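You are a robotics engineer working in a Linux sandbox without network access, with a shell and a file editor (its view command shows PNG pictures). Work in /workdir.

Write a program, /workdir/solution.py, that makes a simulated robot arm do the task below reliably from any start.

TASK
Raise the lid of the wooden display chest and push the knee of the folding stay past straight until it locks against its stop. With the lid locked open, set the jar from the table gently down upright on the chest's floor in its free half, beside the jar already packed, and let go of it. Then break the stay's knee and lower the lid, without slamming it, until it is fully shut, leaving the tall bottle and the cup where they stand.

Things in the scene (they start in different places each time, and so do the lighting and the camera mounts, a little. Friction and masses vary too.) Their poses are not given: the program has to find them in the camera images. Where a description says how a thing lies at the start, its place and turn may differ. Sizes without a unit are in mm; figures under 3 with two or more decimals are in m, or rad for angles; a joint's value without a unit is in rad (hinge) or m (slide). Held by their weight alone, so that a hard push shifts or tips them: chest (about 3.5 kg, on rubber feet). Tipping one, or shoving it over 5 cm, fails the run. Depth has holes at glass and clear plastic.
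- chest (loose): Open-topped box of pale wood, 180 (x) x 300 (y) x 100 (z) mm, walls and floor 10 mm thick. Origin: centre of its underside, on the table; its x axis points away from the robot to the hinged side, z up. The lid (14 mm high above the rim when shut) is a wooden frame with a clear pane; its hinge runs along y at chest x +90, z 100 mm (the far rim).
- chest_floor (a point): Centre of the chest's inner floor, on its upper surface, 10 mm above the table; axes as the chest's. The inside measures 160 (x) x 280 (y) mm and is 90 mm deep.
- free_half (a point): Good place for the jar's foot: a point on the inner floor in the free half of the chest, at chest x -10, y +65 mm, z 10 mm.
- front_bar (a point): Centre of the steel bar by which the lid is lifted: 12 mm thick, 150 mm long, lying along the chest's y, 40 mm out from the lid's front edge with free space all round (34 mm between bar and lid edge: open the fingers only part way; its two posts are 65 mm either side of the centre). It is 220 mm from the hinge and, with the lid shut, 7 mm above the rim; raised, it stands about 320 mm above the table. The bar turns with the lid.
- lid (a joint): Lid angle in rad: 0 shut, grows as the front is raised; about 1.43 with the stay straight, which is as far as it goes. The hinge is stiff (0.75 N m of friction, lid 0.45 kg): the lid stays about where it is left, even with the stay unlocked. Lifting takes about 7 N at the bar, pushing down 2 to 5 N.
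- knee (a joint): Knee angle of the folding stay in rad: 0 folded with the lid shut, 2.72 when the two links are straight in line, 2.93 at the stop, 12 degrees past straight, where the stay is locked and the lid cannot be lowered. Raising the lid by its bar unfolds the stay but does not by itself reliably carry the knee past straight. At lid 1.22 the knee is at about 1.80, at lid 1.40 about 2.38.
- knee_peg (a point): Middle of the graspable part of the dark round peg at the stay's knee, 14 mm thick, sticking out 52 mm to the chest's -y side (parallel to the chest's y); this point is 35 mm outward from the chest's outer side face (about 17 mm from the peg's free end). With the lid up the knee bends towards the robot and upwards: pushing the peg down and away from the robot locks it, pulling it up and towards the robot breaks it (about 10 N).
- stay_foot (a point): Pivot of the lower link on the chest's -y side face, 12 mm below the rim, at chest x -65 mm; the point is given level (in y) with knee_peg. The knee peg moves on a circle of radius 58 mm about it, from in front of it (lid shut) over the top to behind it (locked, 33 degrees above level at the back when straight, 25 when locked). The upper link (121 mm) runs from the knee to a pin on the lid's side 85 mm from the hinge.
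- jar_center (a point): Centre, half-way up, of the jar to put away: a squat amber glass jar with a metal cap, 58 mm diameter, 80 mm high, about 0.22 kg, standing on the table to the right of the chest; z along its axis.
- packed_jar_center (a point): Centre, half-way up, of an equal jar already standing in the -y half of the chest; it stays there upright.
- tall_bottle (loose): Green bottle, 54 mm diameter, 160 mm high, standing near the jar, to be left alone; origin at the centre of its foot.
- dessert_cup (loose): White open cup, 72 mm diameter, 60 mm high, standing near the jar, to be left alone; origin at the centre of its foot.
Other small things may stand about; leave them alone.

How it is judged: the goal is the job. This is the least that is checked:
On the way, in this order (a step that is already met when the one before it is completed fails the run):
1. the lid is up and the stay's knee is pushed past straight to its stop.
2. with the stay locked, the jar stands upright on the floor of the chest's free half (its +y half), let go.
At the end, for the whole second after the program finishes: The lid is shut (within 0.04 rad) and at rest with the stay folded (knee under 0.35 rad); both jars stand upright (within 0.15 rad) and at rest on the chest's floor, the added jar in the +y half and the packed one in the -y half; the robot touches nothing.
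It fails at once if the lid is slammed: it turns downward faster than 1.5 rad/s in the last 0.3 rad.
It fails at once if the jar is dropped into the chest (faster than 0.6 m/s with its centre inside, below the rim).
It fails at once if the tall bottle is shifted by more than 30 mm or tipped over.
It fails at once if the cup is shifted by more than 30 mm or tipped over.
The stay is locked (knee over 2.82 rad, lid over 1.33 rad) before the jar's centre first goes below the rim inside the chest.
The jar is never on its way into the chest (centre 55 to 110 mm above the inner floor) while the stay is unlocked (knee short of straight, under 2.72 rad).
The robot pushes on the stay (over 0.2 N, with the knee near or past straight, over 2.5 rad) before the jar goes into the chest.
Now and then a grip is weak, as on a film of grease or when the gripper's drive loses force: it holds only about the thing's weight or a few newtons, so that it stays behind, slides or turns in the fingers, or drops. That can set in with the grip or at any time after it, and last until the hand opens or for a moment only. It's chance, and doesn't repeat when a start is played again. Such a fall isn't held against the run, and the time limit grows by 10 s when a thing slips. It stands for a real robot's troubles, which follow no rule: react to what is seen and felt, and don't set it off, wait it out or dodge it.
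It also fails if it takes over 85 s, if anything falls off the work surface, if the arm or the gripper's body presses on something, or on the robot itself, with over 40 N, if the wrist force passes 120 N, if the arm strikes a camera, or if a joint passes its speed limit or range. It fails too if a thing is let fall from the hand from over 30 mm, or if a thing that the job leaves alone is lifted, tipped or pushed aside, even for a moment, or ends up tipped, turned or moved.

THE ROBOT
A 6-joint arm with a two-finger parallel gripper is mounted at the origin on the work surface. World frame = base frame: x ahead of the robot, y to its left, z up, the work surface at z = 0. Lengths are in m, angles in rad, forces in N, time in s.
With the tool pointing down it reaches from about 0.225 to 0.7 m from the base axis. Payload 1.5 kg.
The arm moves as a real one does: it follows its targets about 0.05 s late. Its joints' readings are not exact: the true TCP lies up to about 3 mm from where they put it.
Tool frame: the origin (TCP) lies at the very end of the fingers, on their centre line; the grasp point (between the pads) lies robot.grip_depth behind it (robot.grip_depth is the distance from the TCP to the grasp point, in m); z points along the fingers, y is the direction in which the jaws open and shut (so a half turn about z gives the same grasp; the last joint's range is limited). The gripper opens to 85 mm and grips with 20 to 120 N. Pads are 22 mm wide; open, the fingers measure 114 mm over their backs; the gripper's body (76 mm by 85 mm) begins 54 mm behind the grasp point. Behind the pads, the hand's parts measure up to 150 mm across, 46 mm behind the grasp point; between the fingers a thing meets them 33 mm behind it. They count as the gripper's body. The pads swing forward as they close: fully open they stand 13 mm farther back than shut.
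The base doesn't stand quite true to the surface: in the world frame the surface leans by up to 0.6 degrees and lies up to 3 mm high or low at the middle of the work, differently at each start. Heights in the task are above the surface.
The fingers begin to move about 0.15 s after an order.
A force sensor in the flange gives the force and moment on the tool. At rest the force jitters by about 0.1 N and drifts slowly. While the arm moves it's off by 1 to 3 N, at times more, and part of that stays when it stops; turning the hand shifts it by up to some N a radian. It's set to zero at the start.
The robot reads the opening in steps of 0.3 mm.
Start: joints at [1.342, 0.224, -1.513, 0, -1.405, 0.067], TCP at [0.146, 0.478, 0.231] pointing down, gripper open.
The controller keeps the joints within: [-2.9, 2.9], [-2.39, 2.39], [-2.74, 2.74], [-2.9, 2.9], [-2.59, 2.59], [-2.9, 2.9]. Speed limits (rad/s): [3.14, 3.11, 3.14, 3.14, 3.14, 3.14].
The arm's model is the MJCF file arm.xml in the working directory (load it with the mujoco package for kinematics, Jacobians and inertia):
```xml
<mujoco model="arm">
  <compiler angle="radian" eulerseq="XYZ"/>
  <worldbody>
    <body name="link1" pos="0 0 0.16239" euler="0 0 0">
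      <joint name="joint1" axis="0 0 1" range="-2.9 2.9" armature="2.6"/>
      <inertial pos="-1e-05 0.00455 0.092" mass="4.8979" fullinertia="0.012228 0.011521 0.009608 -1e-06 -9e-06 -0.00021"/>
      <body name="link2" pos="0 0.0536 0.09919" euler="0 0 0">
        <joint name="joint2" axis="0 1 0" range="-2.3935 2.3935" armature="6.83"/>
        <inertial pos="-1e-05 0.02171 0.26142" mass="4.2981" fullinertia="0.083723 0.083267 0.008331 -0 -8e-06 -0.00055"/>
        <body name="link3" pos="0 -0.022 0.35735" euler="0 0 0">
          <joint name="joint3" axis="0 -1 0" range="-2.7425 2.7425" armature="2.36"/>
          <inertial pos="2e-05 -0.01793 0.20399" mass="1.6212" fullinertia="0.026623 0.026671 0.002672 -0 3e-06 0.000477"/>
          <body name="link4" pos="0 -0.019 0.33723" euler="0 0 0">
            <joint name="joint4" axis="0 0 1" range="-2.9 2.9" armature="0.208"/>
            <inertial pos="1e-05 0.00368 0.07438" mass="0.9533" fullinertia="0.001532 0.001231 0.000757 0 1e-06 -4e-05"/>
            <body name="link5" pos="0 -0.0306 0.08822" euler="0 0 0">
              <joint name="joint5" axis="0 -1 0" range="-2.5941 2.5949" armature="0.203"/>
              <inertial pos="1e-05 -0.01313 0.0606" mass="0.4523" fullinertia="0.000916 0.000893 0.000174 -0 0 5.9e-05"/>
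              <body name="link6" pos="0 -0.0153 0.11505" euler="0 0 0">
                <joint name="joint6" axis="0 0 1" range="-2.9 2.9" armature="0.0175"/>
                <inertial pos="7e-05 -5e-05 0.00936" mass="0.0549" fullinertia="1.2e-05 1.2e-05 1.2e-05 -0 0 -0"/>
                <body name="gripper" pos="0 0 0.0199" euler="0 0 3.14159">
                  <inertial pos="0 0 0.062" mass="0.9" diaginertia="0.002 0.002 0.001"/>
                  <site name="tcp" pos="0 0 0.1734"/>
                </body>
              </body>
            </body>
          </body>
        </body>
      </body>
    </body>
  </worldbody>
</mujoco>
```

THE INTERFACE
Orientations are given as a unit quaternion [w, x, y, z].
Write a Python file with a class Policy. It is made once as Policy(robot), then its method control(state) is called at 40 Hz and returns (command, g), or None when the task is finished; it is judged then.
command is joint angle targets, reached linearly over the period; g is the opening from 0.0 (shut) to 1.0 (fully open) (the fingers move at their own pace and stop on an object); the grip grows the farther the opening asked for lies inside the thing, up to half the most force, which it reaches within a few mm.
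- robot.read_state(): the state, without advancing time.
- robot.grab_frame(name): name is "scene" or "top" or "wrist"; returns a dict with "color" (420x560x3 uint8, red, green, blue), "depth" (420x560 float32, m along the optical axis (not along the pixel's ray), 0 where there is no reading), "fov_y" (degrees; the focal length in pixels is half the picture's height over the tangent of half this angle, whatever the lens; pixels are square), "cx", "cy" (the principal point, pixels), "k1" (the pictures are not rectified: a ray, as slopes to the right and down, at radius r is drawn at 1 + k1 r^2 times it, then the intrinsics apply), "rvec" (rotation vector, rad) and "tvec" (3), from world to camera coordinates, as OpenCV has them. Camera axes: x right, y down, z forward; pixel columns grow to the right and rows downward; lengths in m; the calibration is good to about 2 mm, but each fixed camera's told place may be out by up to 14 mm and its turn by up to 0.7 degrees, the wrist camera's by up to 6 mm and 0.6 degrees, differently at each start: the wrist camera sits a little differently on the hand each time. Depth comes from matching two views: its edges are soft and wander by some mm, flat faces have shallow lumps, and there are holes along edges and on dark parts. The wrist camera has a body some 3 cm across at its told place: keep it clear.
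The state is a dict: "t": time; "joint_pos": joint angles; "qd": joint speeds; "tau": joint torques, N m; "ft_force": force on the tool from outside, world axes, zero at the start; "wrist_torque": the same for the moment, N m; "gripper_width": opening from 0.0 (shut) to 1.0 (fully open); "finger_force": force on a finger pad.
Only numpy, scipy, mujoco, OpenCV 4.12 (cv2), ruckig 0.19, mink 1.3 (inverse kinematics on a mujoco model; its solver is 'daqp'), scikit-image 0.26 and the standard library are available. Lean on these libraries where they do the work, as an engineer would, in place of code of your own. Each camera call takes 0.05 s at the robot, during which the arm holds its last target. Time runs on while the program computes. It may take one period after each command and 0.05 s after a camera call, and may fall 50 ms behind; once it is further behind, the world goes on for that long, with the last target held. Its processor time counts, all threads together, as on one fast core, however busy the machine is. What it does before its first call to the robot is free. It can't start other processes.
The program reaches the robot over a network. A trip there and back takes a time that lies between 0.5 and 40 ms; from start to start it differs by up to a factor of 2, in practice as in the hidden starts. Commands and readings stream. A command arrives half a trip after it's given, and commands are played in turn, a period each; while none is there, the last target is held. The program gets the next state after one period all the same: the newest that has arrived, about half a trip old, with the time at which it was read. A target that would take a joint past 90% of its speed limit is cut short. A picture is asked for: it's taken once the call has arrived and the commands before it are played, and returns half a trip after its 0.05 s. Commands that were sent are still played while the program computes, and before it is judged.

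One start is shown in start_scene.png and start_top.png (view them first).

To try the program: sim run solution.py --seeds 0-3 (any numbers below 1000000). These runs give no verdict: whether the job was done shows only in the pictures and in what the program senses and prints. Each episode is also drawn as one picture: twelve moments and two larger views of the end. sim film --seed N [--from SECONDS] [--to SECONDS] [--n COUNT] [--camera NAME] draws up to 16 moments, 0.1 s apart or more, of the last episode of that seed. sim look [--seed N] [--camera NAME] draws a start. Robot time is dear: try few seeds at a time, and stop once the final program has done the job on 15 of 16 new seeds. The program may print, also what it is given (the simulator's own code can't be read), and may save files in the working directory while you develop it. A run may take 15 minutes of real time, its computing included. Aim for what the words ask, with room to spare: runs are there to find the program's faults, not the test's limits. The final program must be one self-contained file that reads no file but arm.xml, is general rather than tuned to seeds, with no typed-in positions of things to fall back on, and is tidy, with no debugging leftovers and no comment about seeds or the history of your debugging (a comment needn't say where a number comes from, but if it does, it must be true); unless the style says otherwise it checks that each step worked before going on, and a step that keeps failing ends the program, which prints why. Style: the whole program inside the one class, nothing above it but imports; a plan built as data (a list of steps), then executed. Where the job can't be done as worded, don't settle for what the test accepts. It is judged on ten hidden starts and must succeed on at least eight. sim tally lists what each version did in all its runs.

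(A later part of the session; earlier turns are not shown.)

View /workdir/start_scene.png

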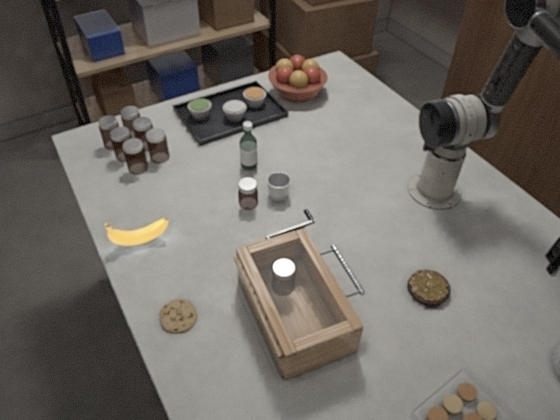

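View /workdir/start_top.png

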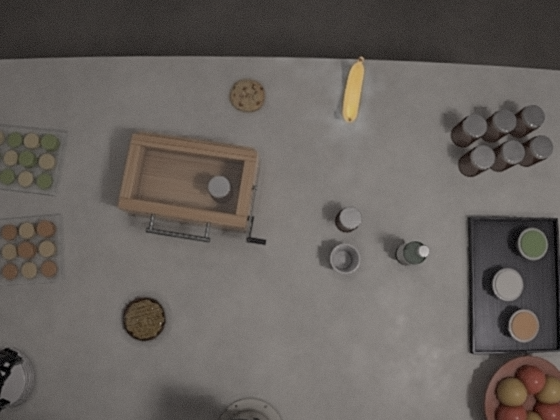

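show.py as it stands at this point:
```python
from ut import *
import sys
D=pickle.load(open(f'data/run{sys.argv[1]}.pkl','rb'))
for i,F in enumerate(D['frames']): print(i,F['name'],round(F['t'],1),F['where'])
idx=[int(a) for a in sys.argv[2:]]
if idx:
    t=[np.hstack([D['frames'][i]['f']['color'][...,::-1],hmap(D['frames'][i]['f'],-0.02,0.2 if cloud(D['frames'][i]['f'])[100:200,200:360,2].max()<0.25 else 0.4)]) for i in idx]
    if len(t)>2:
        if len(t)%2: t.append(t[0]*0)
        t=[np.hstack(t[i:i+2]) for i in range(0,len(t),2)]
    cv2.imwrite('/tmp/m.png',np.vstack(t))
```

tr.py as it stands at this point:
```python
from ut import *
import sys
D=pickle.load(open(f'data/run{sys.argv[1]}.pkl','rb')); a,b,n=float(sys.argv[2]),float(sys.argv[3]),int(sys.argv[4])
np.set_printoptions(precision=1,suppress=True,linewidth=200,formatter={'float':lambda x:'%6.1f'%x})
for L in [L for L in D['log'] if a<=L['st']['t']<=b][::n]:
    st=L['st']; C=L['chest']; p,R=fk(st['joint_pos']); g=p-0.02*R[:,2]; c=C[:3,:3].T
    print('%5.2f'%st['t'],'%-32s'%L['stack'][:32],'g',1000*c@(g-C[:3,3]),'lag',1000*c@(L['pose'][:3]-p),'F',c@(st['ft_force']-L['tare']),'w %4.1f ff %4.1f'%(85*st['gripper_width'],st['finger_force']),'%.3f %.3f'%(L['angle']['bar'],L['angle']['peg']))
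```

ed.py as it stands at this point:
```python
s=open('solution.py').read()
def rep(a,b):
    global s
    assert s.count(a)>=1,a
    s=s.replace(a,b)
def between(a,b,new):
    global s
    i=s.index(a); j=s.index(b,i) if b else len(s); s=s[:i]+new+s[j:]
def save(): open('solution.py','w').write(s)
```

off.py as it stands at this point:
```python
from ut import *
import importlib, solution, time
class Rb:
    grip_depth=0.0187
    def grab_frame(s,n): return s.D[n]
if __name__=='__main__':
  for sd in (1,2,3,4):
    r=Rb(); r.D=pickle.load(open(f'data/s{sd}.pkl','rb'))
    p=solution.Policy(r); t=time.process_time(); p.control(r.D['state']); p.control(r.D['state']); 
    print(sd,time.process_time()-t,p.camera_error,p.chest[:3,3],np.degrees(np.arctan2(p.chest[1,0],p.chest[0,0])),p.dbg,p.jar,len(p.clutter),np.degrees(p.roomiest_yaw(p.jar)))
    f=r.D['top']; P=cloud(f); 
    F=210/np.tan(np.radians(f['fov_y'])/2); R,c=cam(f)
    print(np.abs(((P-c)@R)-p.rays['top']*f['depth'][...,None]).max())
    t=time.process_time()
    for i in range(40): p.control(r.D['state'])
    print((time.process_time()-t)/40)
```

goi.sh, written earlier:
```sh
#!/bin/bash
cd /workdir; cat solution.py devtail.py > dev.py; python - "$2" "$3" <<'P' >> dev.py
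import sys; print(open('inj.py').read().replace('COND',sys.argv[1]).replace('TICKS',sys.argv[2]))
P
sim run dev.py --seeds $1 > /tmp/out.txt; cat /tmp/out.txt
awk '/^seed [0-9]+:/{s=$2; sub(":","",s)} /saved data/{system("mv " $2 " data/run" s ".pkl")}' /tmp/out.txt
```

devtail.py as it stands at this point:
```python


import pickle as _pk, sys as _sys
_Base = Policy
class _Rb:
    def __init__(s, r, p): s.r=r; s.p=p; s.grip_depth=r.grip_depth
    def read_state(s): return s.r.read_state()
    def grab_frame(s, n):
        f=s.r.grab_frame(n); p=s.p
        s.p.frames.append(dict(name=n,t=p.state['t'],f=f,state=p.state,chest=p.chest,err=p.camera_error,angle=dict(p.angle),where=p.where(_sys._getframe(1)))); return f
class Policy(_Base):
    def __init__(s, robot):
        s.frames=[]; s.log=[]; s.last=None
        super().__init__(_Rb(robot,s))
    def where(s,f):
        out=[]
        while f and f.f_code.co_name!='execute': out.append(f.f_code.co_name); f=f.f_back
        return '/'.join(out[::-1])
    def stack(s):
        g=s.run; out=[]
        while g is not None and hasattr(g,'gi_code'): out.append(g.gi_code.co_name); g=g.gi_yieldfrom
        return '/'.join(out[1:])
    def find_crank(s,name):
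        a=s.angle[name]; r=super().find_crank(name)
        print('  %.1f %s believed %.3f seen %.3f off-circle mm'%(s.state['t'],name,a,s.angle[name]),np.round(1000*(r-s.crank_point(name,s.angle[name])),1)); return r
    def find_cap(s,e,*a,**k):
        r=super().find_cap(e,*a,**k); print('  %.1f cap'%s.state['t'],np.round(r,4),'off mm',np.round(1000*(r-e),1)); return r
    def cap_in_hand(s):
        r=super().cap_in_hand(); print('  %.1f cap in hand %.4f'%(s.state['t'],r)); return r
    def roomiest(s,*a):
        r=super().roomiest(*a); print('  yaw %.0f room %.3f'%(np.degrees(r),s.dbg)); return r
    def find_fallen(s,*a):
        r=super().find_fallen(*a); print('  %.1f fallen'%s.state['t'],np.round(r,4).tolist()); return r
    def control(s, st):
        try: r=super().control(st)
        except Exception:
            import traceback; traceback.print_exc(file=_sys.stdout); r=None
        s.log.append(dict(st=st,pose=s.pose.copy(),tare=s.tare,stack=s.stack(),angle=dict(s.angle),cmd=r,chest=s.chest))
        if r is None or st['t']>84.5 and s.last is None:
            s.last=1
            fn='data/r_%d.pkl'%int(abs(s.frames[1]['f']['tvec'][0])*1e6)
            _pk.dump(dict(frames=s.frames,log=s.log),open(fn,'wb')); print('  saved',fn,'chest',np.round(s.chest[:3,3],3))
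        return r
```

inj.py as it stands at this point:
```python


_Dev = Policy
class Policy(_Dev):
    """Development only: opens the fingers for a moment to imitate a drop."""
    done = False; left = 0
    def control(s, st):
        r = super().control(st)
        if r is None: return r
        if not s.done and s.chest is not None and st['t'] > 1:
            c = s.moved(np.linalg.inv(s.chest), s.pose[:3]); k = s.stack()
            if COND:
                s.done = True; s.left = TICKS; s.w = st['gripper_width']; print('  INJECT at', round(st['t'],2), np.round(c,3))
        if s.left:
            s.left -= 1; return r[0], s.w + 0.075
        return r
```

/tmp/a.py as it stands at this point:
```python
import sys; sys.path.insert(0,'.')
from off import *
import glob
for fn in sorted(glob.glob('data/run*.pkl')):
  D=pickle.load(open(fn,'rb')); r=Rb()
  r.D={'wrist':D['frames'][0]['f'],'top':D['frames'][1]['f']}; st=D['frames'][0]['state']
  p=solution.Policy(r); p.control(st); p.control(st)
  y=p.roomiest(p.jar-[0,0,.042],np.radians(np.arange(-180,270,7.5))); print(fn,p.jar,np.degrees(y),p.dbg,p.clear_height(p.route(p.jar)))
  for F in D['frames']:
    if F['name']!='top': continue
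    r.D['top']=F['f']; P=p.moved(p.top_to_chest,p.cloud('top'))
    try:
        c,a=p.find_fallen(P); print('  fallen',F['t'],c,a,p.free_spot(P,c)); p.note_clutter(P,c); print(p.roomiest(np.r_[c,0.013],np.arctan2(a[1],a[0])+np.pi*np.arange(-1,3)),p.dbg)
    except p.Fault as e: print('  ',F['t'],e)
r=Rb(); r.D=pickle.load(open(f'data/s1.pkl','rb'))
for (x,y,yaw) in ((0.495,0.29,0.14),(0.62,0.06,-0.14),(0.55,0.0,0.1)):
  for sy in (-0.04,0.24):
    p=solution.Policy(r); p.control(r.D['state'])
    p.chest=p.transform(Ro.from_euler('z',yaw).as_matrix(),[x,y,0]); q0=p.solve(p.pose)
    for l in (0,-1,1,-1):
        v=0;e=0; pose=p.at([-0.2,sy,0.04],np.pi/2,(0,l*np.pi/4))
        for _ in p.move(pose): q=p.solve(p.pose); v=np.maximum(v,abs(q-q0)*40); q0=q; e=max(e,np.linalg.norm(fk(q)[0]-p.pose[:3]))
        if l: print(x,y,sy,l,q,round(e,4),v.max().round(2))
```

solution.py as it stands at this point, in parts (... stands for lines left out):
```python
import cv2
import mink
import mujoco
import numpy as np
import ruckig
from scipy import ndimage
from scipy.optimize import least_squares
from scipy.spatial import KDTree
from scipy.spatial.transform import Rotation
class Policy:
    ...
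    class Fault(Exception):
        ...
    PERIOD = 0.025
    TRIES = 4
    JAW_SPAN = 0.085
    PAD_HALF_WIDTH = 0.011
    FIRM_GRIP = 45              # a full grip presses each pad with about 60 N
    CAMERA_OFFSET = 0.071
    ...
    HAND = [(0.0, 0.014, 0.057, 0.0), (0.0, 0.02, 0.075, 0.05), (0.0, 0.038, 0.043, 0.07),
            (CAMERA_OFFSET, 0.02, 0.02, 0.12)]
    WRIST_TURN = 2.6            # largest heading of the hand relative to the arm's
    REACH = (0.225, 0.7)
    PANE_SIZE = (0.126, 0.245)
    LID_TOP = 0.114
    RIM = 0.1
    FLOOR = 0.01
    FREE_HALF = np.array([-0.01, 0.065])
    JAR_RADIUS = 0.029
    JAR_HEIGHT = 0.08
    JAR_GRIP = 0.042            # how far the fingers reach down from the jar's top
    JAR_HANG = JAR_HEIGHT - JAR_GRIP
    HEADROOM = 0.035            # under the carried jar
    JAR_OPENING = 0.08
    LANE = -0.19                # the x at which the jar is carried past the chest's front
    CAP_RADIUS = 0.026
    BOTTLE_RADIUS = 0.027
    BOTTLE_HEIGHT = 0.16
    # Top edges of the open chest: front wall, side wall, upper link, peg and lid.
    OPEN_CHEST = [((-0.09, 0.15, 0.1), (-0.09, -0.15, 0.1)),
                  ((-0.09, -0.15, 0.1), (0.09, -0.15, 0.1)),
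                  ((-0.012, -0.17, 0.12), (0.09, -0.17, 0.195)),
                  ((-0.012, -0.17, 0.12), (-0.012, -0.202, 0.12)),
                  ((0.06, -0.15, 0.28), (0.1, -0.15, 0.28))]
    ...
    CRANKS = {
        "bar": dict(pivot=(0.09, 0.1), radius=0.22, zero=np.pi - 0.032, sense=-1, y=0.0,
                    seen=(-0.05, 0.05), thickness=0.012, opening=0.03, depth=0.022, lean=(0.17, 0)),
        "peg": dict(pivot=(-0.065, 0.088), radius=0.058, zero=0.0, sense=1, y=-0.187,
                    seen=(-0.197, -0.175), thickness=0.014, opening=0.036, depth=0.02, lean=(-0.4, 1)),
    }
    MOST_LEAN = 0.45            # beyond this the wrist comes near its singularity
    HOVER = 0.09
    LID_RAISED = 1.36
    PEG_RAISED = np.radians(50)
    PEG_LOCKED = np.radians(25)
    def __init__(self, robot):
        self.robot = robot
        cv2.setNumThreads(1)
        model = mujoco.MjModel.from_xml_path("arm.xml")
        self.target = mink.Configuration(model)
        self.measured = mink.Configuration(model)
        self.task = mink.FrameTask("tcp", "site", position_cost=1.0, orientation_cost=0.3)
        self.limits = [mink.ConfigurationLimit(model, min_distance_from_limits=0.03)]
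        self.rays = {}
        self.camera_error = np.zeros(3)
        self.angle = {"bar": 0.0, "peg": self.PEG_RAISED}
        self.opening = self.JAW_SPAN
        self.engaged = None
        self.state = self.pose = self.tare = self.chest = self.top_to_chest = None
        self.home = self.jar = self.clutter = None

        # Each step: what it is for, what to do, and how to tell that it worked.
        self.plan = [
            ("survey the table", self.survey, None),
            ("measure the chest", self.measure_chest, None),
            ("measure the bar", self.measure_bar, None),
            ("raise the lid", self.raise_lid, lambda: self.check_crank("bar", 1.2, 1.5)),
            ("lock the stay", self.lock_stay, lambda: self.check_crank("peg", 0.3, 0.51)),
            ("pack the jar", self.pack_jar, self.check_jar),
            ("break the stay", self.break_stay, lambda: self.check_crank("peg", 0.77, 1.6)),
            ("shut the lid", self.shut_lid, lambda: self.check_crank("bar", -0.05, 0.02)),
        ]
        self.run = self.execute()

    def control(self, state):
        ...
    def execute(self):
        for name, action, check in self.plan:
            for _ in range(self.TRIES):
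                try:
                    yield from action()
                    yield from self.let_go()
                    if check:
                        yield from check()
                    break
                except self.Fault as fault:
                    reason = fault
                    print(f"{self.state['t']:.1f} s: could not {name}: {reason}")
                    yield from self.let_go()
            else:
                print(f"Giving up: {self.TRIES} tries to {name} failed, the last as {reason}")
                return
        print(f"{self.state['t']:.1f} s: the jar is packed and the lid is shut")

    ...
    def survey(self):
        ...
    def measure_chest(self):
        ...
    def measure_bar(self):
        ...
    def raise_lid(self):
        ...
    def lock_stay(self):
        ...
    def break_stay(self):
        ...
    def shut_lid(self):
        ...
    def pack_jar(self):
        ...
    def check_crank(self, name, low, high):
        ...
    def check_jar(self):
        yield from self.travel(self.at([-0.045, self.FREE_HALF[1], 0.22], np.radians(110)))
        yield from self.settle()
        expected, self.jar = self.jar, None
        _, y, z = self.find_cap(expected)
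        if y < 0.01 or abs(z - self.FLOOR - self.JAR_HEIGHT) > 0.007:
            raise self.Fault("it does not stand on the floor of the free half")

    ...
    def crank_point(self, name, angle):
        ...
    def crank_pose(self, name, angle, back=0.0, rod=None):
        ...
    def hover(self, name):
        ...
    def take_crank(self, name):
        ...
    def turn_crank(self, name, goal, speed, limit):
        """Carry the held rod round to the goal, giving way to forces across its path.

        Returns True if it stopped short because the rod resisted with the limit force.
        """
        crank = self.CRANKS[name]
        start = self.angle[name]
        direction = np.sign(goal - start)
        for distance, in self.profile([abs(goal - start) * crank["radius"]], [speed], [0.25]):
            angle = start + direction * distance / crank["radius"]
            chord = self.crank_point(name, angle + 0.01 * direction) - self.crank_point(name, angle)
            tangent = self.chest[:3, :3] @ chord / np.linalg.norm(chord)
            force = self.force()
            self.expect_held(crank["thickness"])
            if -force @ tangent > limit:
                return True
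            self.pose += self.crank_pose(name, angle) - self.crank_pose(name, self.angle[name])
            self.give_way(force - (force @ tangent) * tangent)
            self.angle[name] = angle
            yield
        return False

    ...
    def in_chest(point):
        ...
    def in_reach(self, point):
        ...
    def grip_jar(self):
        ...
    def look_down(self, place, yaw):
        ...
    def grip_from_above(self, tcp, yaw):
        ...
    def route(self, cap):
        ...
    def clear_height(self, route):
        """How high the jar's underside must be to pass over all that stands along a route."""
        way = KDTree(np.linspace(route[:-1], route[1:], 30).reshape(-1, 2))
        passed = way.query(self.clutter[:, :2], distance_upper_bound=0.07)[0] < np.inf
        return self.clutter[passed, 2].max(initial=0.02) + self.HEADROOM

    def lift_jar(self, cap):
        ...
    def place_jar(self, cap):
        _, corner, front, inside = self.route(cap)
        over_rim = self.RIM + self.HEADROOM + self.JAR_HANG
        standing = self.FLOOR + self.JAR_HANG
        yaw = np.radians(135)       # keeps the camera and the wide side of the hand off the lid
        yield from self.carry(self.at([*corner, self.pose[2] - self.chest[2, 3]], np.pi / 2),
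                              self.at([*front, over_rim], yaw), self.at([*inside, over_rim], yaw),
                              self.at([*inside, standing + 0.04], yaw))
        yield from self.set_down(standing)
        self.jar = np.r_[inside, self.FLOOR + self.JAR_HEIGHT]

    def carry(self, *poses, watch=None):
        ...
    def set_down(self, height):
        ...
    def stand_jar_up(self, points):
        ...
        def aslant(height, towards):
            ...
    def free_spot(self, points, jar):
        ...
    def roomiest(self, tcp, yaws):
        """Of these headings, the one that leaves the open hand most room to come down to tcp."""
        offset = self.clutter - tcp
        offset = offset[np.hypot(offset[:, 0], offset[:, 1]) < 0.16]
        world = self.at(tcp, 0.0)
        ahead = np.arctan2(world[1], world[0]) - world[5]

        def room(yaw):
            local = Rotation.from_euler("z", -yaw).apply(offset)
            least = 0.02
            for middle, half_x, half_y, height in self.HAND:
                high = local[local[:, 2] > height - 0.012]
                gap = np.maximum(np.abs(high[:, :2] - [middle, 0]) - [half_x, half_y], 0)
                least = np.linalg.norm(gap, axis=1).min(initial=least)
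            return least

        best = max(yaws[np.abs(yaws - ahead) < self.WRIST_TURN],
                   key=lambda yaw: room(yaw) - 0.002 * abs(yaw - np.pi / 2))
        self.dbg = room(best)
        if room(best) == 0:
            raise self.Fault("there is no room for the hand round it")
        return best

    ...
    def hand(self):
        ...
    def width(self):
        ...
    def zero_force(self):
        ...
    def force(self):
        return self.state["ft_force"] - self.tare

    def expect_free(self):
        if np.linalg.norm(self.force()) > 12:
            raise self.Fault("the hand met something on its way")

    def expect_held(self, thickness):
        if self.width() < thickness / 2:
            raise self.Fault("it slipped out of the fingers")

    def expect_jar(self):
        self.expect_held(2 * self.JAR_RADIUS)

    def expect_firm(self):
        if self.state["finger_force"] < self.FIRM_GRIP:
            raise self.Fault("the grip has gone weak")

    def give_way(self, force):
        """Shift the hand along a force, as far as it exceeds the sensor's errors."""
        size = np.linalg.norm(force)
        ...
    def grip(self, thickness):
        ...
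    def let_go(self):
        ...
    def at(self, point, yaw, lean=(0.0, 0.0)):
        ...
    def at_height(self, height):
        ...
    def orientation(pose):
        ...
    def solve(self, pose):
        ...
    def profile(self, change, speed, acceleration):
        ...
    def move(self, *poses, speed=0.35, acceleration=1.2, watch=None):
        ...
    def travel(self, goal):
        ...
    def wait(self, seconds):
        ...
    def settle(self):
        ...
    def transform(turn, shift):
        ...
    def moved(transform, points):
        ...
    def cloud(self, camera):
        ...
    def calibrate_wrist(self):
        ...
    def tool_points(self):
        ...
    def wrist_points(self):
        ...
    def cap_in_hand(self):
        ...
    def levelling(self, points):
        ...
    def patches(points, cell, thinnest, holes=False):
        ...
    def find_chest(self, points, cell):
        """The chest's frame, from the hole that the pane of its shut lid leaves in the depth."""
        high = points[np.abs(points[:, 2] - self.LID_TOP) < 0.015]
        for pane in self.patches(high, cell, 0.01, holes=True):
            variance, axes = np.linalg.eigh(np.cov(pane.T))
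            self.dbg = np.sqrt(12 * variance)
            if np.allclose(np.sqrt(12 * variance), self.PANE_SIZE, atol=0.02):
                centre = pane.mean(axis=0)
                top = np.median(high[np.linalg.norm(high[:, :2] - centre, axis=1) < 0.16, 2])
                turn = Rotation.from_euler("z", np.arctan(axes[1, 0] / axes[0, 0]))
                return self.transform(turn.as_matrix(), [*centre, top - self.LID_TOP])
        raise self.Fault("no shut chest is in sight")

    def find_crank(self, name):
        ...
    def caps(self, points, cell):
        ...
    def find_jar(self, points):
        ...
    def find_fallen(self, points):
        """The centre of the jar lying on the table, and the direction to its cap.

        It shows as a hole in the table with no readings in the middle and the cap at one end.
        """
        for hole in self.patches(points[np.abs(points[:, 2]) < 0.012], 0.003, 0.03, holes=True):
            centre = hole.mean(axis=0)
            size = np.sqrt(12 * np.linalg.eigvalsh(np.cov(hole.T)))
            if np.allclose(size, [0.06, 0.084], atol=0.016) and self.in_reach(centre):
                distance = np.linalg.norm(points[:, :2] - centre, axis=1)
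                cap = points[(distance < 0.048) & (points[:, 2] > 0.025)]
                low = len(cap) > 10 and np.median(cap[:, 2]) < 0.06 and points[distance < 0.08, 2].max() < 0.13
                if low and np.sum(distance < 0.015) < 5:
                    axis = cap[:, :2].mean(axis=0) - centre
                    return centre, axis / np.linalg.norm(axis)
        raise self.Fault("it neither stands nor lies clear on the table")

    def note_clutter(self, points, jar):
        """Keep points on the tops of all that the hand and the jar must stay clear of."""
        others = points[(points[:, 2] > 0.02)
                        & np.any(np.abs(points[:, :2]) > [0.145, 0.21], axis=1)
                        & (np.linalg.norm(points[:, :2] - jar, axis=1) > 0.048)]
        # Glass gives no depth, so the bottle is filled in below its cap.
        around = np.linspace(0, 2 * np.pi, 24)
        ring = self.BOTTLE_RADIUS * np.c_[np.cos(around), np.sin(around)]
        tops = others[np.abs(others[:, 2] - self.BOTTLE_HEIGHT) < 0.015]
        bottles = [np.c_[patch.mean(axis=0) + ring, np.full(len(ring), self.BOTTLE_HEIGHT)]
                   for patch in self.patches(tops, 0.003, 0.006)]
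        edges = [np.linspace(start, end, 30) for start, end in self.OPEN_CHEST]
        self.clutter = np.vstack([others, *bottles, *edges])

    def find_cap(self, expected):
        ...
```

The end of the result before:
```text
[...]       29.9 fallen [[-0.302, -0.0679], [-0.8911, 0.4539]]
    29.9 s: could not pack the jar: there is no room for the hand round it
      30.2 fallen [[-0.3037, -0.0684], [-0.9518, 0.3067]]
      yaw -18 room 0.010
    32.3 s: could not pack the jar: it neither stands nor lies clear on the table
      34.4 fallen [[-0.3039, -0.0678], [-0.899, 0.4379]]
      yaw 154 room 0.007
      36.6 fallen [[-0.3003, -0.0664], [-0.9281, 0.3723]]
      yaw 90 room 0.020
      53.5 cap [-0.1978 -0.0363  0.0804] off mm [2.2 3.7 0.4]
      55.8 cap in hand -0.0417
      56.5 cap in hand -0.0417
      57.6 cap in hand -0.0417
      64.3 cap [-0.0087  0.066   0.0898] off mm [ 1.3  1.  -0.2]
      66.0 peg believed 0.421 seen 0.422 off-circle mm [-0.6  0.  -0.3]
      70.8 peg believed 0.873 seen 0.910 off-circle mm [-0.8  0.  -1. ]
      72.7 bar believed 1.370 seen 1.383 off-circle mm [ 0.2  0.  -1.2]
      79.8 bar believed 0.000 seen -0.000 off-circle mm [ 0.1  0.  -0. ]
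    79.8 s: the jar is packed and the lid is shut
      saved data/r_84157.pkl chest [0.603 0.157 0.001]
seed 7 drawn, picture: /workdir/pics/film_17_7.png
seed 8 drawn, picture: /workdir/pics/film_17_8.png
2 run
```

```bash
cd /workdir; sim film --seed 8 --from 36.5 --to 54 --n 16 --camera scene; python show.py 8 12 14 16 17 | sed -n 13,19p; python tr.py 8 37 52 10
```

View /tmp/m.png

View /workdir/pics/part_4_8.png

```text
picture: /workdir/pics/part_4_8.png
12 top 29.9 pack_jar/cloud
13 top 30.2 pack_jar/cloud
14 wrist 32.3 pack_jar/stand_jar_up/wrist_points/tool_points/cloud
15 top 34.4 pack_jar/cloud
16 wrist 36.6 pack_jar/stand_jar_up/wrist_points/tool_points/cloud
17 wrist 53.5 pack_jar/grip_jar/find_cap/find_cap/wrist_points/tool_points/cloud
18 wrist 55.8 pack_jar/lift_jar/cap_in_hand/cap_in_hand/tool_points/cloud
37.02 pack_jar/stand_jar_up/grip_from_ g [-252.4  -94.1  223.8] lag [ -21.9   13.1   -3.7] F [   0.9   -1.1    0.6] w 79.9 ff  0.0 1.370 0.421
37.27 pack_jar/stand_jar_up/grip_from_ g [-299.4  -70.1  210.2] lag [  -9.3    7.0  -12.1] F [  -0.8   -0.0    0.8] w 79.9 ff  0.0 1.370 0.421
37.52 pack_jar/stand_jar_up/grip_from_ g [-308.7  -63.7  173.3] lag [  -1.0    1.0  -24.1] F [   0.1    0.7    0.2] w 79.9 ff  0.0 1.370 0.421
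37.77 pack_jar/stand_jar_up/grip_from_ g [-308.7  -63.7  122.7] lag [  -0.9    1.0  -23.6] F [   0.2    0.9   -0.4] w 79.9 ff  0.0 1.370 0.421
38.02 pack_jar/stand_jar_up/grip_from_ g [-308.5  -63.7   72.8] lag [  -1.2    1.0  -23.2] F [  -0.2    1.3    1.1] w 79.9 ff  0.0 1.370 0.421
38.27 pack_jar/stand_jar_up/grip_from_ g [-310.1  -64.1   33.6] lag [   0.6    1.4   -0.6] F [   0.1    0.7   -1.1] w 79.9 ff  0.0 1.370 0.421
38.52 pack_jar/stand_jar_up/grip_from_ g [-310.0  -63.6   32.5] lag [   0.5    0.9    0.5] F [   0.1    0.3    0.0] w 79.9 ff  0.0 1.370 0.421
38.77 pack_jar/stand_jar_up/grip_from_ g [-310.1  -63.0   32.5] lag [   0.5    0.3    0.5] F [   0.1   -0.4   -0.1] w 67.3 ff  0.0 1.370 0.421
39.02 pack_jar/stand_jar_up/grip_from_ g [-309.7  -62.8   33.0] lag [  -0.1    0.1    1.2] F [  -0.3   -1.2    3.1] w 55.3 ff 62.6 1.370 0.421
39.27 pack_jar/stand_jar_up/carry/move g [-309.1  -62.7   33.9] lag [  -0.8   -0.1    1.2] F [  -0.0   -0.1   -1.9] w 55.3 ff 63.6 1.370 0.421
39.52 pack_jar/stand_jar_up/carry/move g [-313.6  -63.7   42.7] lag [   3.9    1.0   18.9] F [  -0.2   -0.7   -3.7] w 55.3 ff 63.6 1.370 0.421
39.77 pack_jar/stand_jar_up/carry/move g [-311.8  -63.3   79.3] lag [   2.0    0.5    8.2] F [  -0.8    0.3   -1.0] w 55.3 ff 63.6 1.370 0.421
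40.02 pack_jar/stand_jar_up/carry/move g [-310.5  -63.0   88.1] lag [   3.1    0.7    0.2] F [  -0.2    0.2   -2.5] w 55.3 ff 63.6 1.370 0.421
40.27 pack_jar/stand_jar_up/carry/move g [-296.7  -59.7   89.8] lag [  17.1    3.2   -1.6] F [  -1.7   -1.9   -1.7] w 55.3 ff 63.6 1.370 0.421
40.52 pack_jar/stand_jar_up/carry/move g [-261.4  -51.4   89.8] lag [  18.7    2.5   -1.5] F [  -2.0   -2.1   -1.9] w 55.3 ff 63.6 1.370 0.421
40.77 pack_jar/stand_jar_up/carry/move g [-222.7  -42.2   89.9] lag [  14.0    0.5   -1.6] F [  -3.0   -1.2   -2.6] w 55.3 ff 63.6 1.370 0.421
41.02 pack_jar/stand_jar_up/carry/move g [-200.3  -37.0   89.5] lag [   0.2   -3.1   -1.2] F [  -4.1   -1.0   -2.2] w 55.3 ff 63.6 1.370 0.421
41.27 pack_jar/stand_jar_up/set_down/c g [-200.2  -38.9   88.0] lag [   0.2   -1.1   -9.3] F [  -5.3   -1.6   -1.8] w 55.3 ff 63.6 1.370 0.421
41.52 pack_jar/stand_jar_up/set_down/s g [-199.8  -39.9   73.3] lag [  -0.2   -0.1   -0.3] F [  -4.8   -1.3   -2.5] w 55.3 ff 63.6 1.370 0.421
41.77 pack_jar/stand_jar_up/set_down   g [-199.7  -40.0   72.8] lag [  -0.3   -0.0   -3.8] F [  -0.1    0.4    0.7] w 55.3 ff 63.6 1.370 0.421
42.02 pack_jar/stand_jar_up/set_down   g [-199.9  -40.0   63.7] lag [  -0.1    0.0   -4.7] F [   0.5   -0.1   -0.1] w 55.3 ff 63.6 1.370 0.421
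42.27 pack_jar/stand_jar_up/set_down   g [-200.0  -40.0   53.4] lag [  -0.0    0.0   -4.4] F [  -0.3    0.0    0.1] w 55.3 ff 63.6 1.370 0.421
42.52 pack_jar/stand_jar_up/set_down   g [-200.0  -40.0   43.3] lag [  -0.0    0.0   -4.2] F [  -0.2   -0.6    0.6] w 55.3 ff 63.6 1.370 0.421
42.77 pack_jar/stand_jar_up/set_down   g [-200.2  -40.1   35.6] lag [   0.2    0.1   -1.0] F [  -0.1   -0.0    0.7] w 55.3 ff 63.6 1.370 0.421
43.02 pack_jar/stand_jar_up/set_down   g [-199.9  -40.0   33.3] lag [  -0.1    0.0   -1.2] F [  -0.0    0.0    0.4] w 55.3 ff 63.6 1.370 0.421
43.27 pack_jar/stand_jar_up/wait       g [-199.8  -40.0   32.3] lag [  -0.2    0.0    0.1] F [  -2.6    1.3   19.8] w 55.3 ff 65.5 1.370 0.421
43.52 pack_jar/stand_jar_up/move       g [-200.0  -40.1   32.1] lag [   0.0   -0.1    0.4] F [  -0.1   -0.6    1.7] w 79.9 ff  0.0 1.370 0.421
43.77 pack_jar/stand_jar_up/move       g [-198.1  -41.8   33.0] lag [  -2.0    1.0    0.4] F [   0.5    0.6    2.2] w 79.9 ff  0.0 1.370 0.421
44.02 pack_jar/stand_jar_up/move       g [-202.5  -41.2   31.2] lag [   2.6    1.4    2.8] F [   0.2    1.2    2.2] w 79.9 ff  0.0 1.370 0.421
44.27 pack_jar/stand_jar_up/move       g [-202.4  -40.4   31.2] lag [   2.5    1.4    2.9] F [  -0.0    0.7    3.6] w 79.9 ff  0.0 1.370 0.421
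44.52 pack_jar/stand_jar_up/move       g [-202.4  -40.2   30.6] lag [   2.5    1.6    2.9] F [  -0.2    1.4    3.4] w 79.9 ff  0.0 1.370 0.421
44.77 pack_jar/stand_jar_up/move       g [-202.6  -40.0   28.7] lag [   2.7    2.5    3.5] F [   0.2    2.2    5.0] w 79.9 ff  0.0 1.370 0.421
45.02 pack_jar/stand_jar_up/grip       g [-201.5  -39.0   29.8] lag [   1.6    1.9    2.1] F [  -0.3   -0.6    0.4] w 79.9 ff  0.0 1.370 0.421
45.27 pack_jar/stand_jar_up/grip       g [-200.7  -37.9   30.6] lag [   0.8    0.7    1.2] F [   0.0   -0.6   -0.0] w 70.9 ff  0.0 1.370 0.421
45.52 pack_jar/stand_jar_up/grip       g [-200.3  -37.5   31.4] lag [   0.3    0.3    0.4] F [  -0.2   -0.4   -1.9] w 55.3 ff 63.5 1.370 0.421
45.77 pack_jar/stand_jar_up/carry/move g [-200.1  -37.3   31.8] lag [   0.1    0.2    0.2] F [   0.1   -0.2   -1.8] w 55.3 ff 63.5 1.370 0.421
46.02 pack_jar/stand_jar_up/carry/move g [-199.4  -37.4   37.4] lag [  -0.6    0.2   13.7] F [   0.1   -0.3   -2.6] w 55.3 ff 63.5 1.370 0.421
46.27 pack_jar/stand_jar_up/carry/move g [-199.0  -36.8   70.8] lag [  -1.1    0.0    6.0] F [   0.8   -0.8   -2.2] w 55.3 ff 63.5 1.370 0.421
46.52 pack_jar/stand_jar_up/carry/move g [-198.7  -33.5   82.4] lag [  -1.4   -2.6   -3.1] F [   0.7   -0.4   -2.7] w 55.3 ff 63.5 1.370 0.421
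46.77 pack_jar/stand_jar_up/carry/move g [-198.8  -34.5   84.8] lag [  -1.3   -2.0   -3.6] F [   0.7   -0.9   -2.2] w 55.3 ff 63.5 1.370 0.421
47.02 pack_jar/stand_jar_up/carry/move g [-199.0  -35.3   86.2] lag [  -1.1   -1.8   -3.6] F [   0.2   -1.5   -3.2] w 55.3 ff 63.5 1.370 0.421
47.27 pack_jar/stand_jar_up/carry/move g [-199.1  -36.3   87.1] lag [  -0.9   -1.8   -3.6] F [  -0.2   -1.9   -4.0] w 55.3 ff 63.6 1.370 0.421
47.52 pack_jar/stand_jar_up/carry/move g [-199.2  -37.2   87.3] lag [  -0.8   -1.9   -3.6] F [   0.2   -2.0   -4.3] w 55.3 ff 63.6 1.370 0.421
47.77 pack_jar/stand_jar_up/carry/move g [-199.9  -38.5   86.5] lag [  -0.2   -1.5   -3.2] F [   0.5   -2.4   -5.6] w 55.3 ff 63.6 1.370 0.421
48.02 pack_jar/stand_jar_up/carry/move g [-199.9  -39.5   86.3] lag [  -0.2   -1.4   -4.1] F [   0.6   -3.0   -5.8] w 55.3 ff 63.6 1.370 0.421
48.27 pack_jar/stand_jar_up/carry/move g [-199.8  -40.3   84.7] lag [  -0.2   -1.1   -4.0] F [   0.1   -2.6   -6.1] w 55.3 ff 63.6 1.370 0.421
48.52 pack_jar/stand_jar_up/carry/move g [-199.8  -40.9   82.3] lag [  -0.3   -1.2   -3.7] F [   0.5   -1.6   -6.2] w 55.3 ff 63.6 1.370 0.421
48.77 pack_jar/stand_jar_up/set_down/s g [-200.1  -41.7   79.4] lag [   0.1   -1.1   -1.5] F [   0.2   -2.3   -6.8] w 55.3 ff 63.6 1.370 0.421
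49.02 pack_jar/stand_jar_up/set_down   g [-200.4  -41.8   77.2] lag [   0.5   -1.0   -6.4] F [   0.1    0.3   -0.1] w 55.3 ff 63.6 1.370 0.421
49.27 pack_jar/stand_jar_up/set_down   g [-200.4  -42.5   65.6] lag [   0.4   -0.4   -4.8] F [  -0.6    0.7    0.3] w 55.3 ff 63.6 1.370 0.421
49.52 pack_jar/stand_jar_up/set_down   g [-200.1  -42.8   56.5] lag [   0.1   -0.1   -1.6] F [  -0.0    0.6   -0.5] w 55.3 ff 63.6 1.370 0.421
49.77 pack_jar/stand_jar_up/set_down   g [-199.9  -42.8   53.7] lag [  -0.1    0.0   -1.3] F [   0.5    0.6    0.2] w 55.3 ff 63.6 1.370 0.421
50.02 pack_jar/stand_jar_up/set_down   g [-199.9  -42.8   51.1] lag [  -0.1    0.0   -1.1] F [   0.2    0.7   -0.1] w 55.3 ff 63.6 1.370 0.421
50.27 pack_jar/stand_jar_up/set_down   g [-200.0  -42.8   48.5] lag [   0.0   -0.0   -1.1] F [   0.1    0.8    0.3] w 55.3 ff 63.6 1.370 0.421
50.52 pack_jar/stand_jar_up/let_go/wai g [-199.9  -42.3   47.0] lag [  -0.1   -0.6    0.0] F [  -1.0   -0.8   11.4] w 55.3 ff 64.6 1.370 0.421
50.77 pack_jar/stand_jar_up/let_go/wai g [-199.9  -42.3   46.9] lag [  -0.1   -0.5    0.2] F [  -0.1    0.5    1.5] w 76.1 ff  0.0 1.370 0.421
51.02 pack_jar/stand_jar_up/let_go/mov g [-199.9  -44.6   47.0] lag [  -0.1  -14.8   16.7] F [  -0.0    1.6   -0.1] w 79.9 ff  0.0 1.370 0.421
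51.27 pack_jar/stand_jar_up/let_go/mov g [-200.7  -94.7   96.9] lag [   0.8  -35.1   37.2] F [   1.4    1.4   -0.7] w 79.9 ff  0.0 1.370 0.421
51.52 pack_jar/stand_jar_up/let_go/mov g [-197.7 -158.8  160.3] lag [  -2.4   -4.1    6.9] F [   0.7   -0.3    2.6] w 79.9 ff  0.0 1.370 0.421
51.77 pack_jar/grip_jar/look_down/trav g [-199.5 -164.0  167.2] lag [  -0.6    1.0   12.2] F [   0.1    0.6    0.0] w 79.9 ff  0.0 1.370 0.421
```

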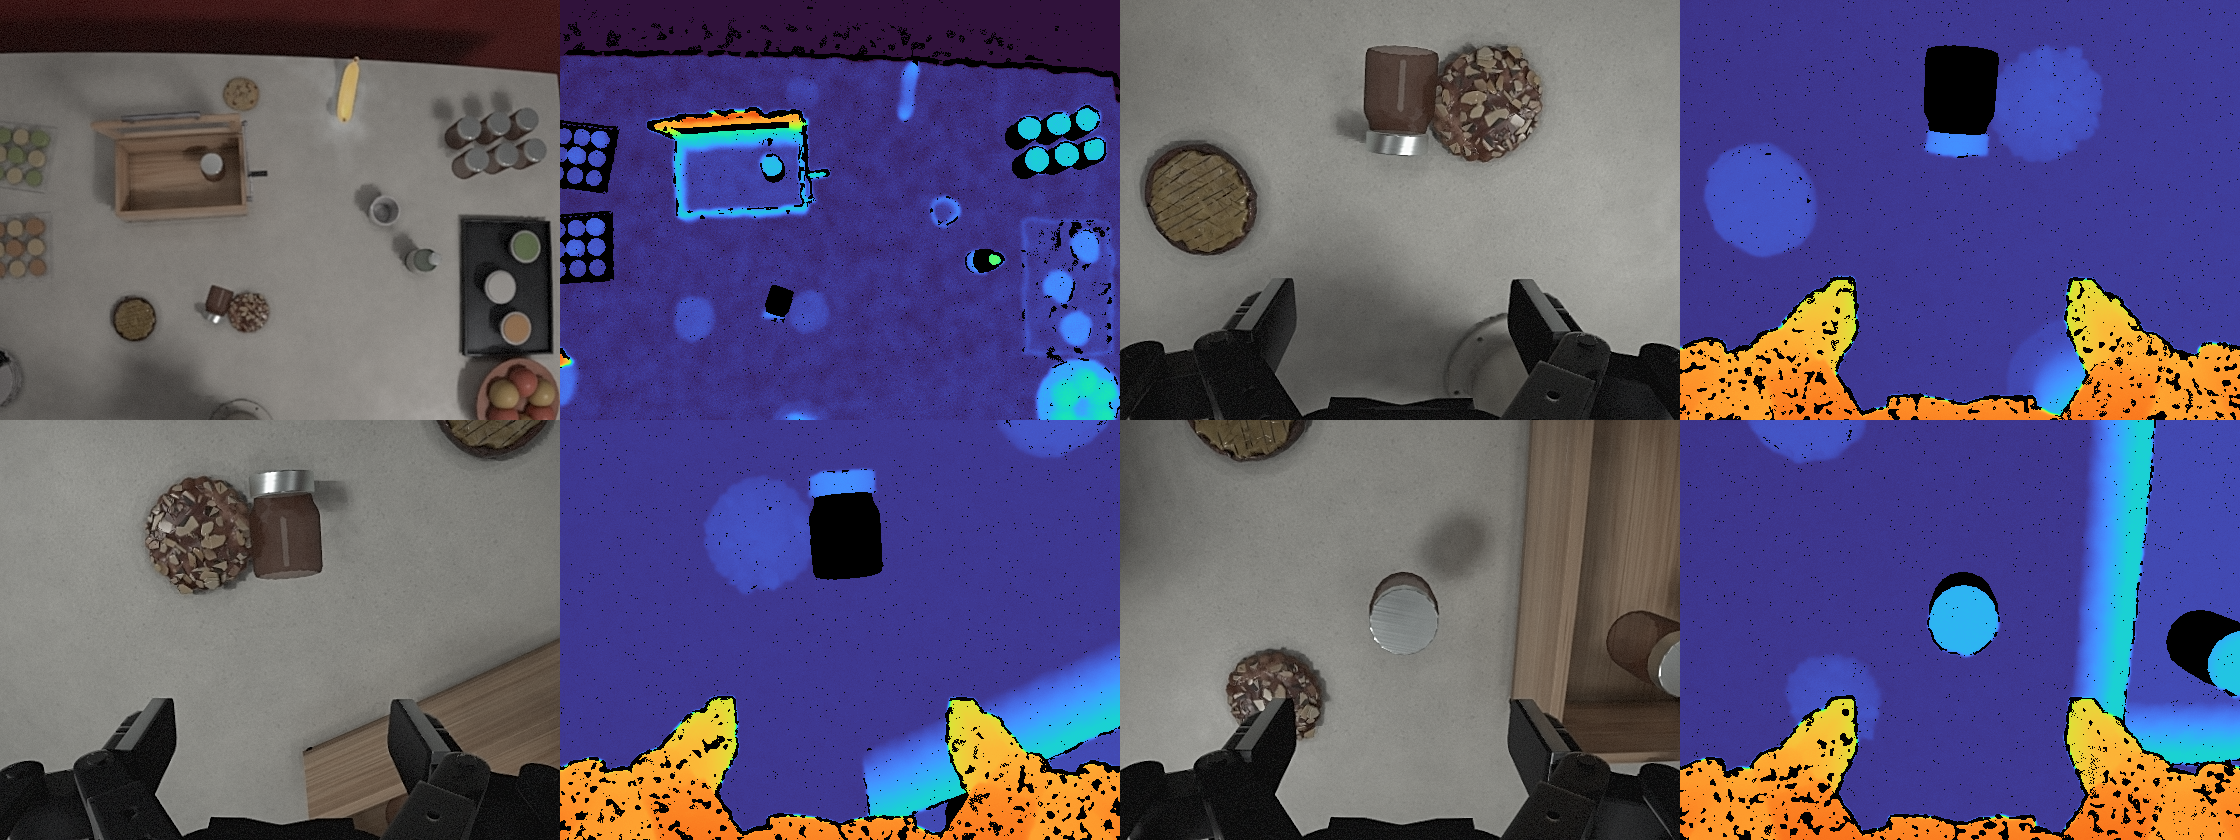

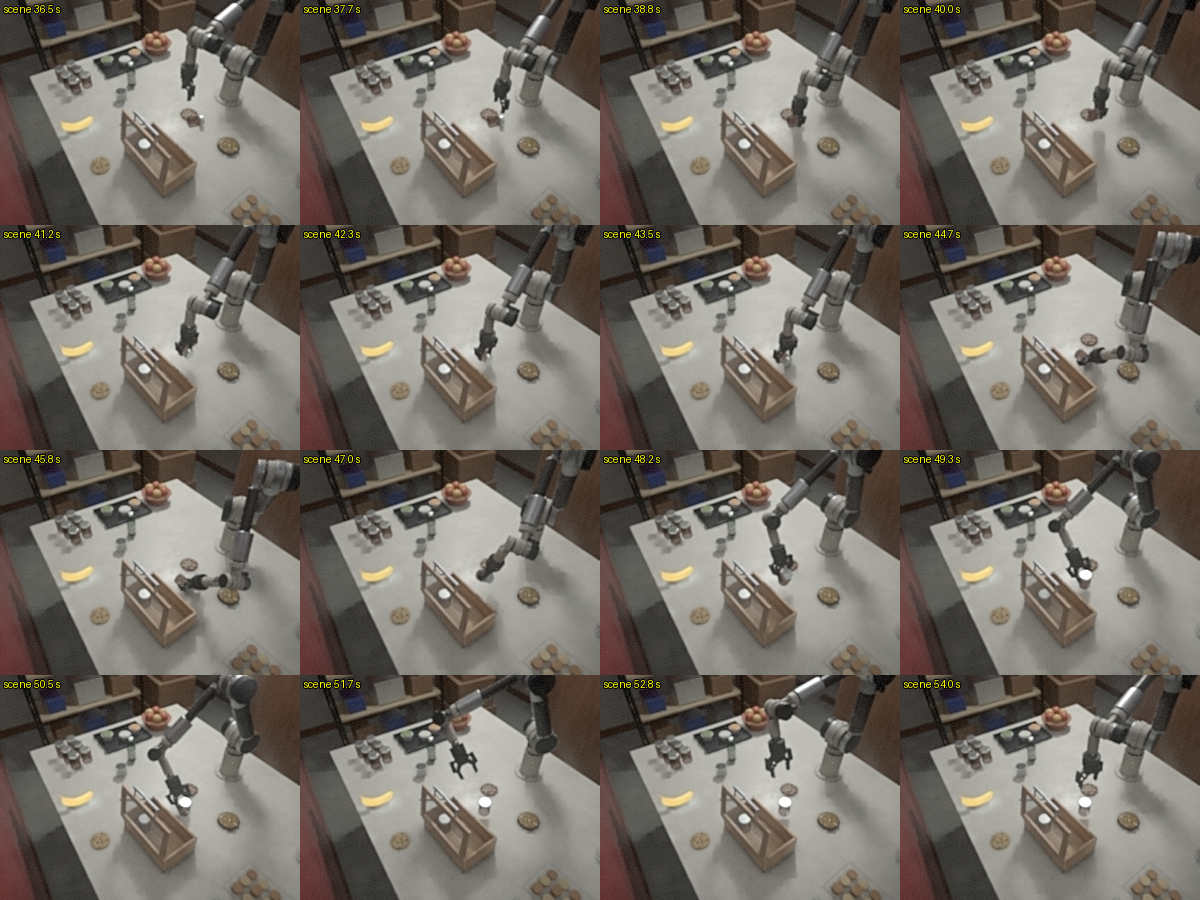

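```bash
cd /workdir; python - <<'E'
from ed import *
rep("points[np.abs(points[:, 2]) < 0.012], 0.003, 0.03","points[np.abs(points[:, 2]) < self.LOW], 0.003, 0.03")
rep("(points[:, 2] > 0.025)]","(points[:, 2] > self.LOW + 0.005)]")
rep("others = points[(points[:, 2] > 0.02)","others = points[(points[:, 2] > self.LOW)")
rep("max(initial=0.02)","max(initial=self.LOW)")
rep("    CAP_RADIUS =","    LOW = 0.024                 # flatter things are in the way of neither hand nor jar\n    CAP_RADIUS =")
rep('''        yield from self.let_go()
        self.jar = np.r_[spot''','''        self.engaged = (self.JAR_OPENING, self.HOVER)
        yield from self.let_go()
        self.jar = np.r_[spot''')
rep('''            self.expect_held(crank["thickness"])
''','''            self.expect_firm()
''')
between("    def expect_held","    def expect_firm",'''    def expect_jar(self):
        if self.width() < self.JAR_RADIUS:
            raise self.Fault("it slipped out of the fingers")

''')
rep('"the grip has gone weak"','"the grip is weak or lost"')
rep('"bar", 1.2, 1.5','"bar", 1.3, 1.5')
rep("[-0.045, self.FREE_HALF[1], 0.22]","[-0.055, self.FREE_HALF[1], 0.22]")
rep("np.radians(135) ","np.radians(140) ")
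rep("        self.dbg = room(best)\n","")
rep("            self.dbg = np.sqrt(12 * variance)\n","")
save()
s=open('devtail.py').read()
s=s.replace("print('  yaw %.0f room %.3f'%(np.degrees(r),s.dbg))","print('  yaw %.0f'%(np.degrees(r)))")
open('devtail.py','w').write(s)
open('inj.py','w').write('''

_Dev = Policy
class Policy(_Dev):
    """Development only: opens the fingers for a moment, once per step, to imitate a slip."""
    done = (); left = 0
    def control(s, st):
        r = super().control(st)
        if r is None: return r
        k = s.stack(); step = k.split('/')[0]
        if step not in s.done and s.chest is not None and st['t'] > 1:
            c = s.moved(np.linalg.inv(s.chest), s.pose[:3]); a = s.angle
            if COND:
                s.done += (step,); s.left = TICKS; s.w = st['gripper_width']; print('  INJECT at', round(st['t'],2), np.round(c,3))
        if s.left:
            s.left -= 1; return r[0], s.w + (0.075 if step == 'pack_jar' else 0.04)
        return r
''')
E
cat > /tmp/a.py <<'E'
import sys; sys.path.insert(0,'.')
from off import *
import glob
for fn in sorted(glob.glob('data/run*.pkl')):
  D=pickle.load(open(fn,'rb')); r=Rb()
  r.D={'wrist':D['frames'][0]['f'],'top':D['frames'][1]['f']}; st=D['frames'][0]['state']
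  p=solution.Policy(r); p.control(st); p.control(st); print(fn, 'bottle',np.median(p.clutter[(p.clutter[:,2]==0.16)][:,:2],axis=0))
  for F in D['frames']:
    if F['name']=='top': r.D['top']=F['f']; P=p.moved(p.top_to_chest,p.cloud('top'))
    elif 'stand_jar' in F['where']: r.D['wrist']=F['f']; p.state=F['state']; p.chest=F['chest']; P=p.wrist_points()
    else: continue
    try:
        c,a=p.find_fallen(P); print('  fallen',F['name'],F['t'],c,a)
        if F['name']=='top': p.note_clutter(P,c); p.roomiest(np.r_[c,0.013],np.arctan2(a[1],a[0])+np.pi*np.arange(-1,3))
    except p.Fault as e:
        if F['t']>1: print('  ',F['t'],e)
E
python /tmp/a.py; ./goi.sh 10 "('turn_crank' in k and (step=='raise_lid' and a['bar']>0.5 or step=='shut_lid' and a['bar']<0.9 or step=='lock_stay' and a['peg']<0.8 or step=='break_stay' and a['peg']>0.48))" 6
```

```text
data/run1.pkl bottle [-0.1786 -0.6207]
data/run11.pkl bottle [ 0.0615 -0.3569]
   27.6833 it neither stands nor lies clear on the table
data/run2.pkl bottle [-0.1447 -0.4249]
data/run3.pkl bottle [-0.151  -0.3824]
data/run4.pkl bottle [-0.0636 -0.2628]
data/run5.pkl bottle [ 0.0848 -0.3791]
data/run6.pkl bottle [-0.1278 -0.4632]
  fallen top 30.3583 [-0.2037 -0.0739] [-0.9816 -0.1911]
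  fallen top 30.6417 [-0.2025 -0.0737] [-0.9713 -0.2379]
  fallen top 30.925 [-0.2027 -0.074 ] [-0.9881 -0.154 ]
data/run7.pkl bottle [-0.1203 -0.5721]
  fallen top 28.9167 [-0.195  -0.1085] [-0.2086 -0.978 ]
  fallen wrist 31.225 [-0.1993 -0.1131] [-0.124  -0.9923]
data/run8.pkl bottle [-0.2277 -0.5587]
  fallen top 29.9167 [-0.3    -0.0698] [-0.8939  0.4483]
  fallen top 30.2167 [-0.3014 -0.0698] [-0.9464  0.3229]
  fallen wrist 32.3083 [-0.3019 -0.0666] [-0.9394  0.3427]
  fallen top 34.4 [-0.301  -0.0688] [-0.9181  0.3964]
  fallen wrist 36.625 [-0.3003 -0.0664] [-0.9287  0.3708]
data/run9.pkl bottle [-0.0805 -0.3537]
seed 10: ran (62.83 s)
  peaks (forces smoothed over 0.04 s; joint_speed as a share of its limit): {'wrist_N': 26.35, 'joint_speed': 0.53}
  printed:
      4.2 bar believed 0.000 seen 0.011 off-circle mm [-1.9  0.   0.1]
      4.5 bar believed 0.000 seen -0.000 off-circle mm [ 0.1  0.  -0. ]
      INJECT at 7.69 [-0.093 -0.     0.191]
    7.9 s: could not raise the lid: the grip is weak or lost
      9.2 bar believed 0.596 seen 0.609 off-circle mm [ 1.1  0.  -0.8]
      14.4 bar believed 1.360 seen 1.367 off-circle mm [ 0.3  0.  -1.8]
      16.3 peg believed 0.873 seen 0.951 off-circle mm [-1.3  0.  -1.9]
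      INJECT at 18.61 [-0.018 -0.187  0.109]
    18.8 s: could not lock the stay: the grip is weak or lost
      20.1 peg believed 0.704 seen 0.708 off-circle mm [-1.1  0.  -1. ]
      25.0 peg believed 0.436 seen 0.409 off-circle mm [-1.4  0.  -0.6]
      yaw 90
      26.5 cap [-0.1257 -0.4124  0.0784] off mm [-6.1 -2.4 -2.9]
      28.8 cap in hand -0.0426
      29.6 cap in hand -0.0426
      30.7 cap in hand -0.0426
      38.9 cap [-0.0103  0.0646  0.0891] off mm [-0.3 -0.4 -0.9]
      40.6 peg believed 0.409 seen 0.411 off-circle mm [-1.4  0.  -0.6]
      INJECT at 42.84 [-0.013 -0.187  0.095]
    43.0 s: could not break the stay: the grip is weak or lost
      44.3 peg believed 0.549 seen 0.550 off-circle mm [-1.4  0.  -0.9]
      48.7 peg believed 0.873 seen 0.919 off-circle mm [-1.5  0.  -2. ]
      50.6 bar believed 1.367 seen 1.379 off-circle mm [ 0.3  0.  -1.9]
      INJECT at 53.74 [-0.038  0.002  0.253]
    53.9 s: could not shut the lid: the grip is weak or lost
      55.2 bar believed 0.808 seen 0.804 off-circle mm [ 0.9  0.  -0.9]
      61.4 bar believed 0.000 seen -0.000 off-circle mm [-0.6  0.   0. ]
    61.4 s: the jar is packed and the lid is shut
      saved data/r_72500.pkl chest [ 0.57   0.112 -0.   ]
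seed 10 drawn, picture: /workdir/pics/film_18_10.png
1 run
```

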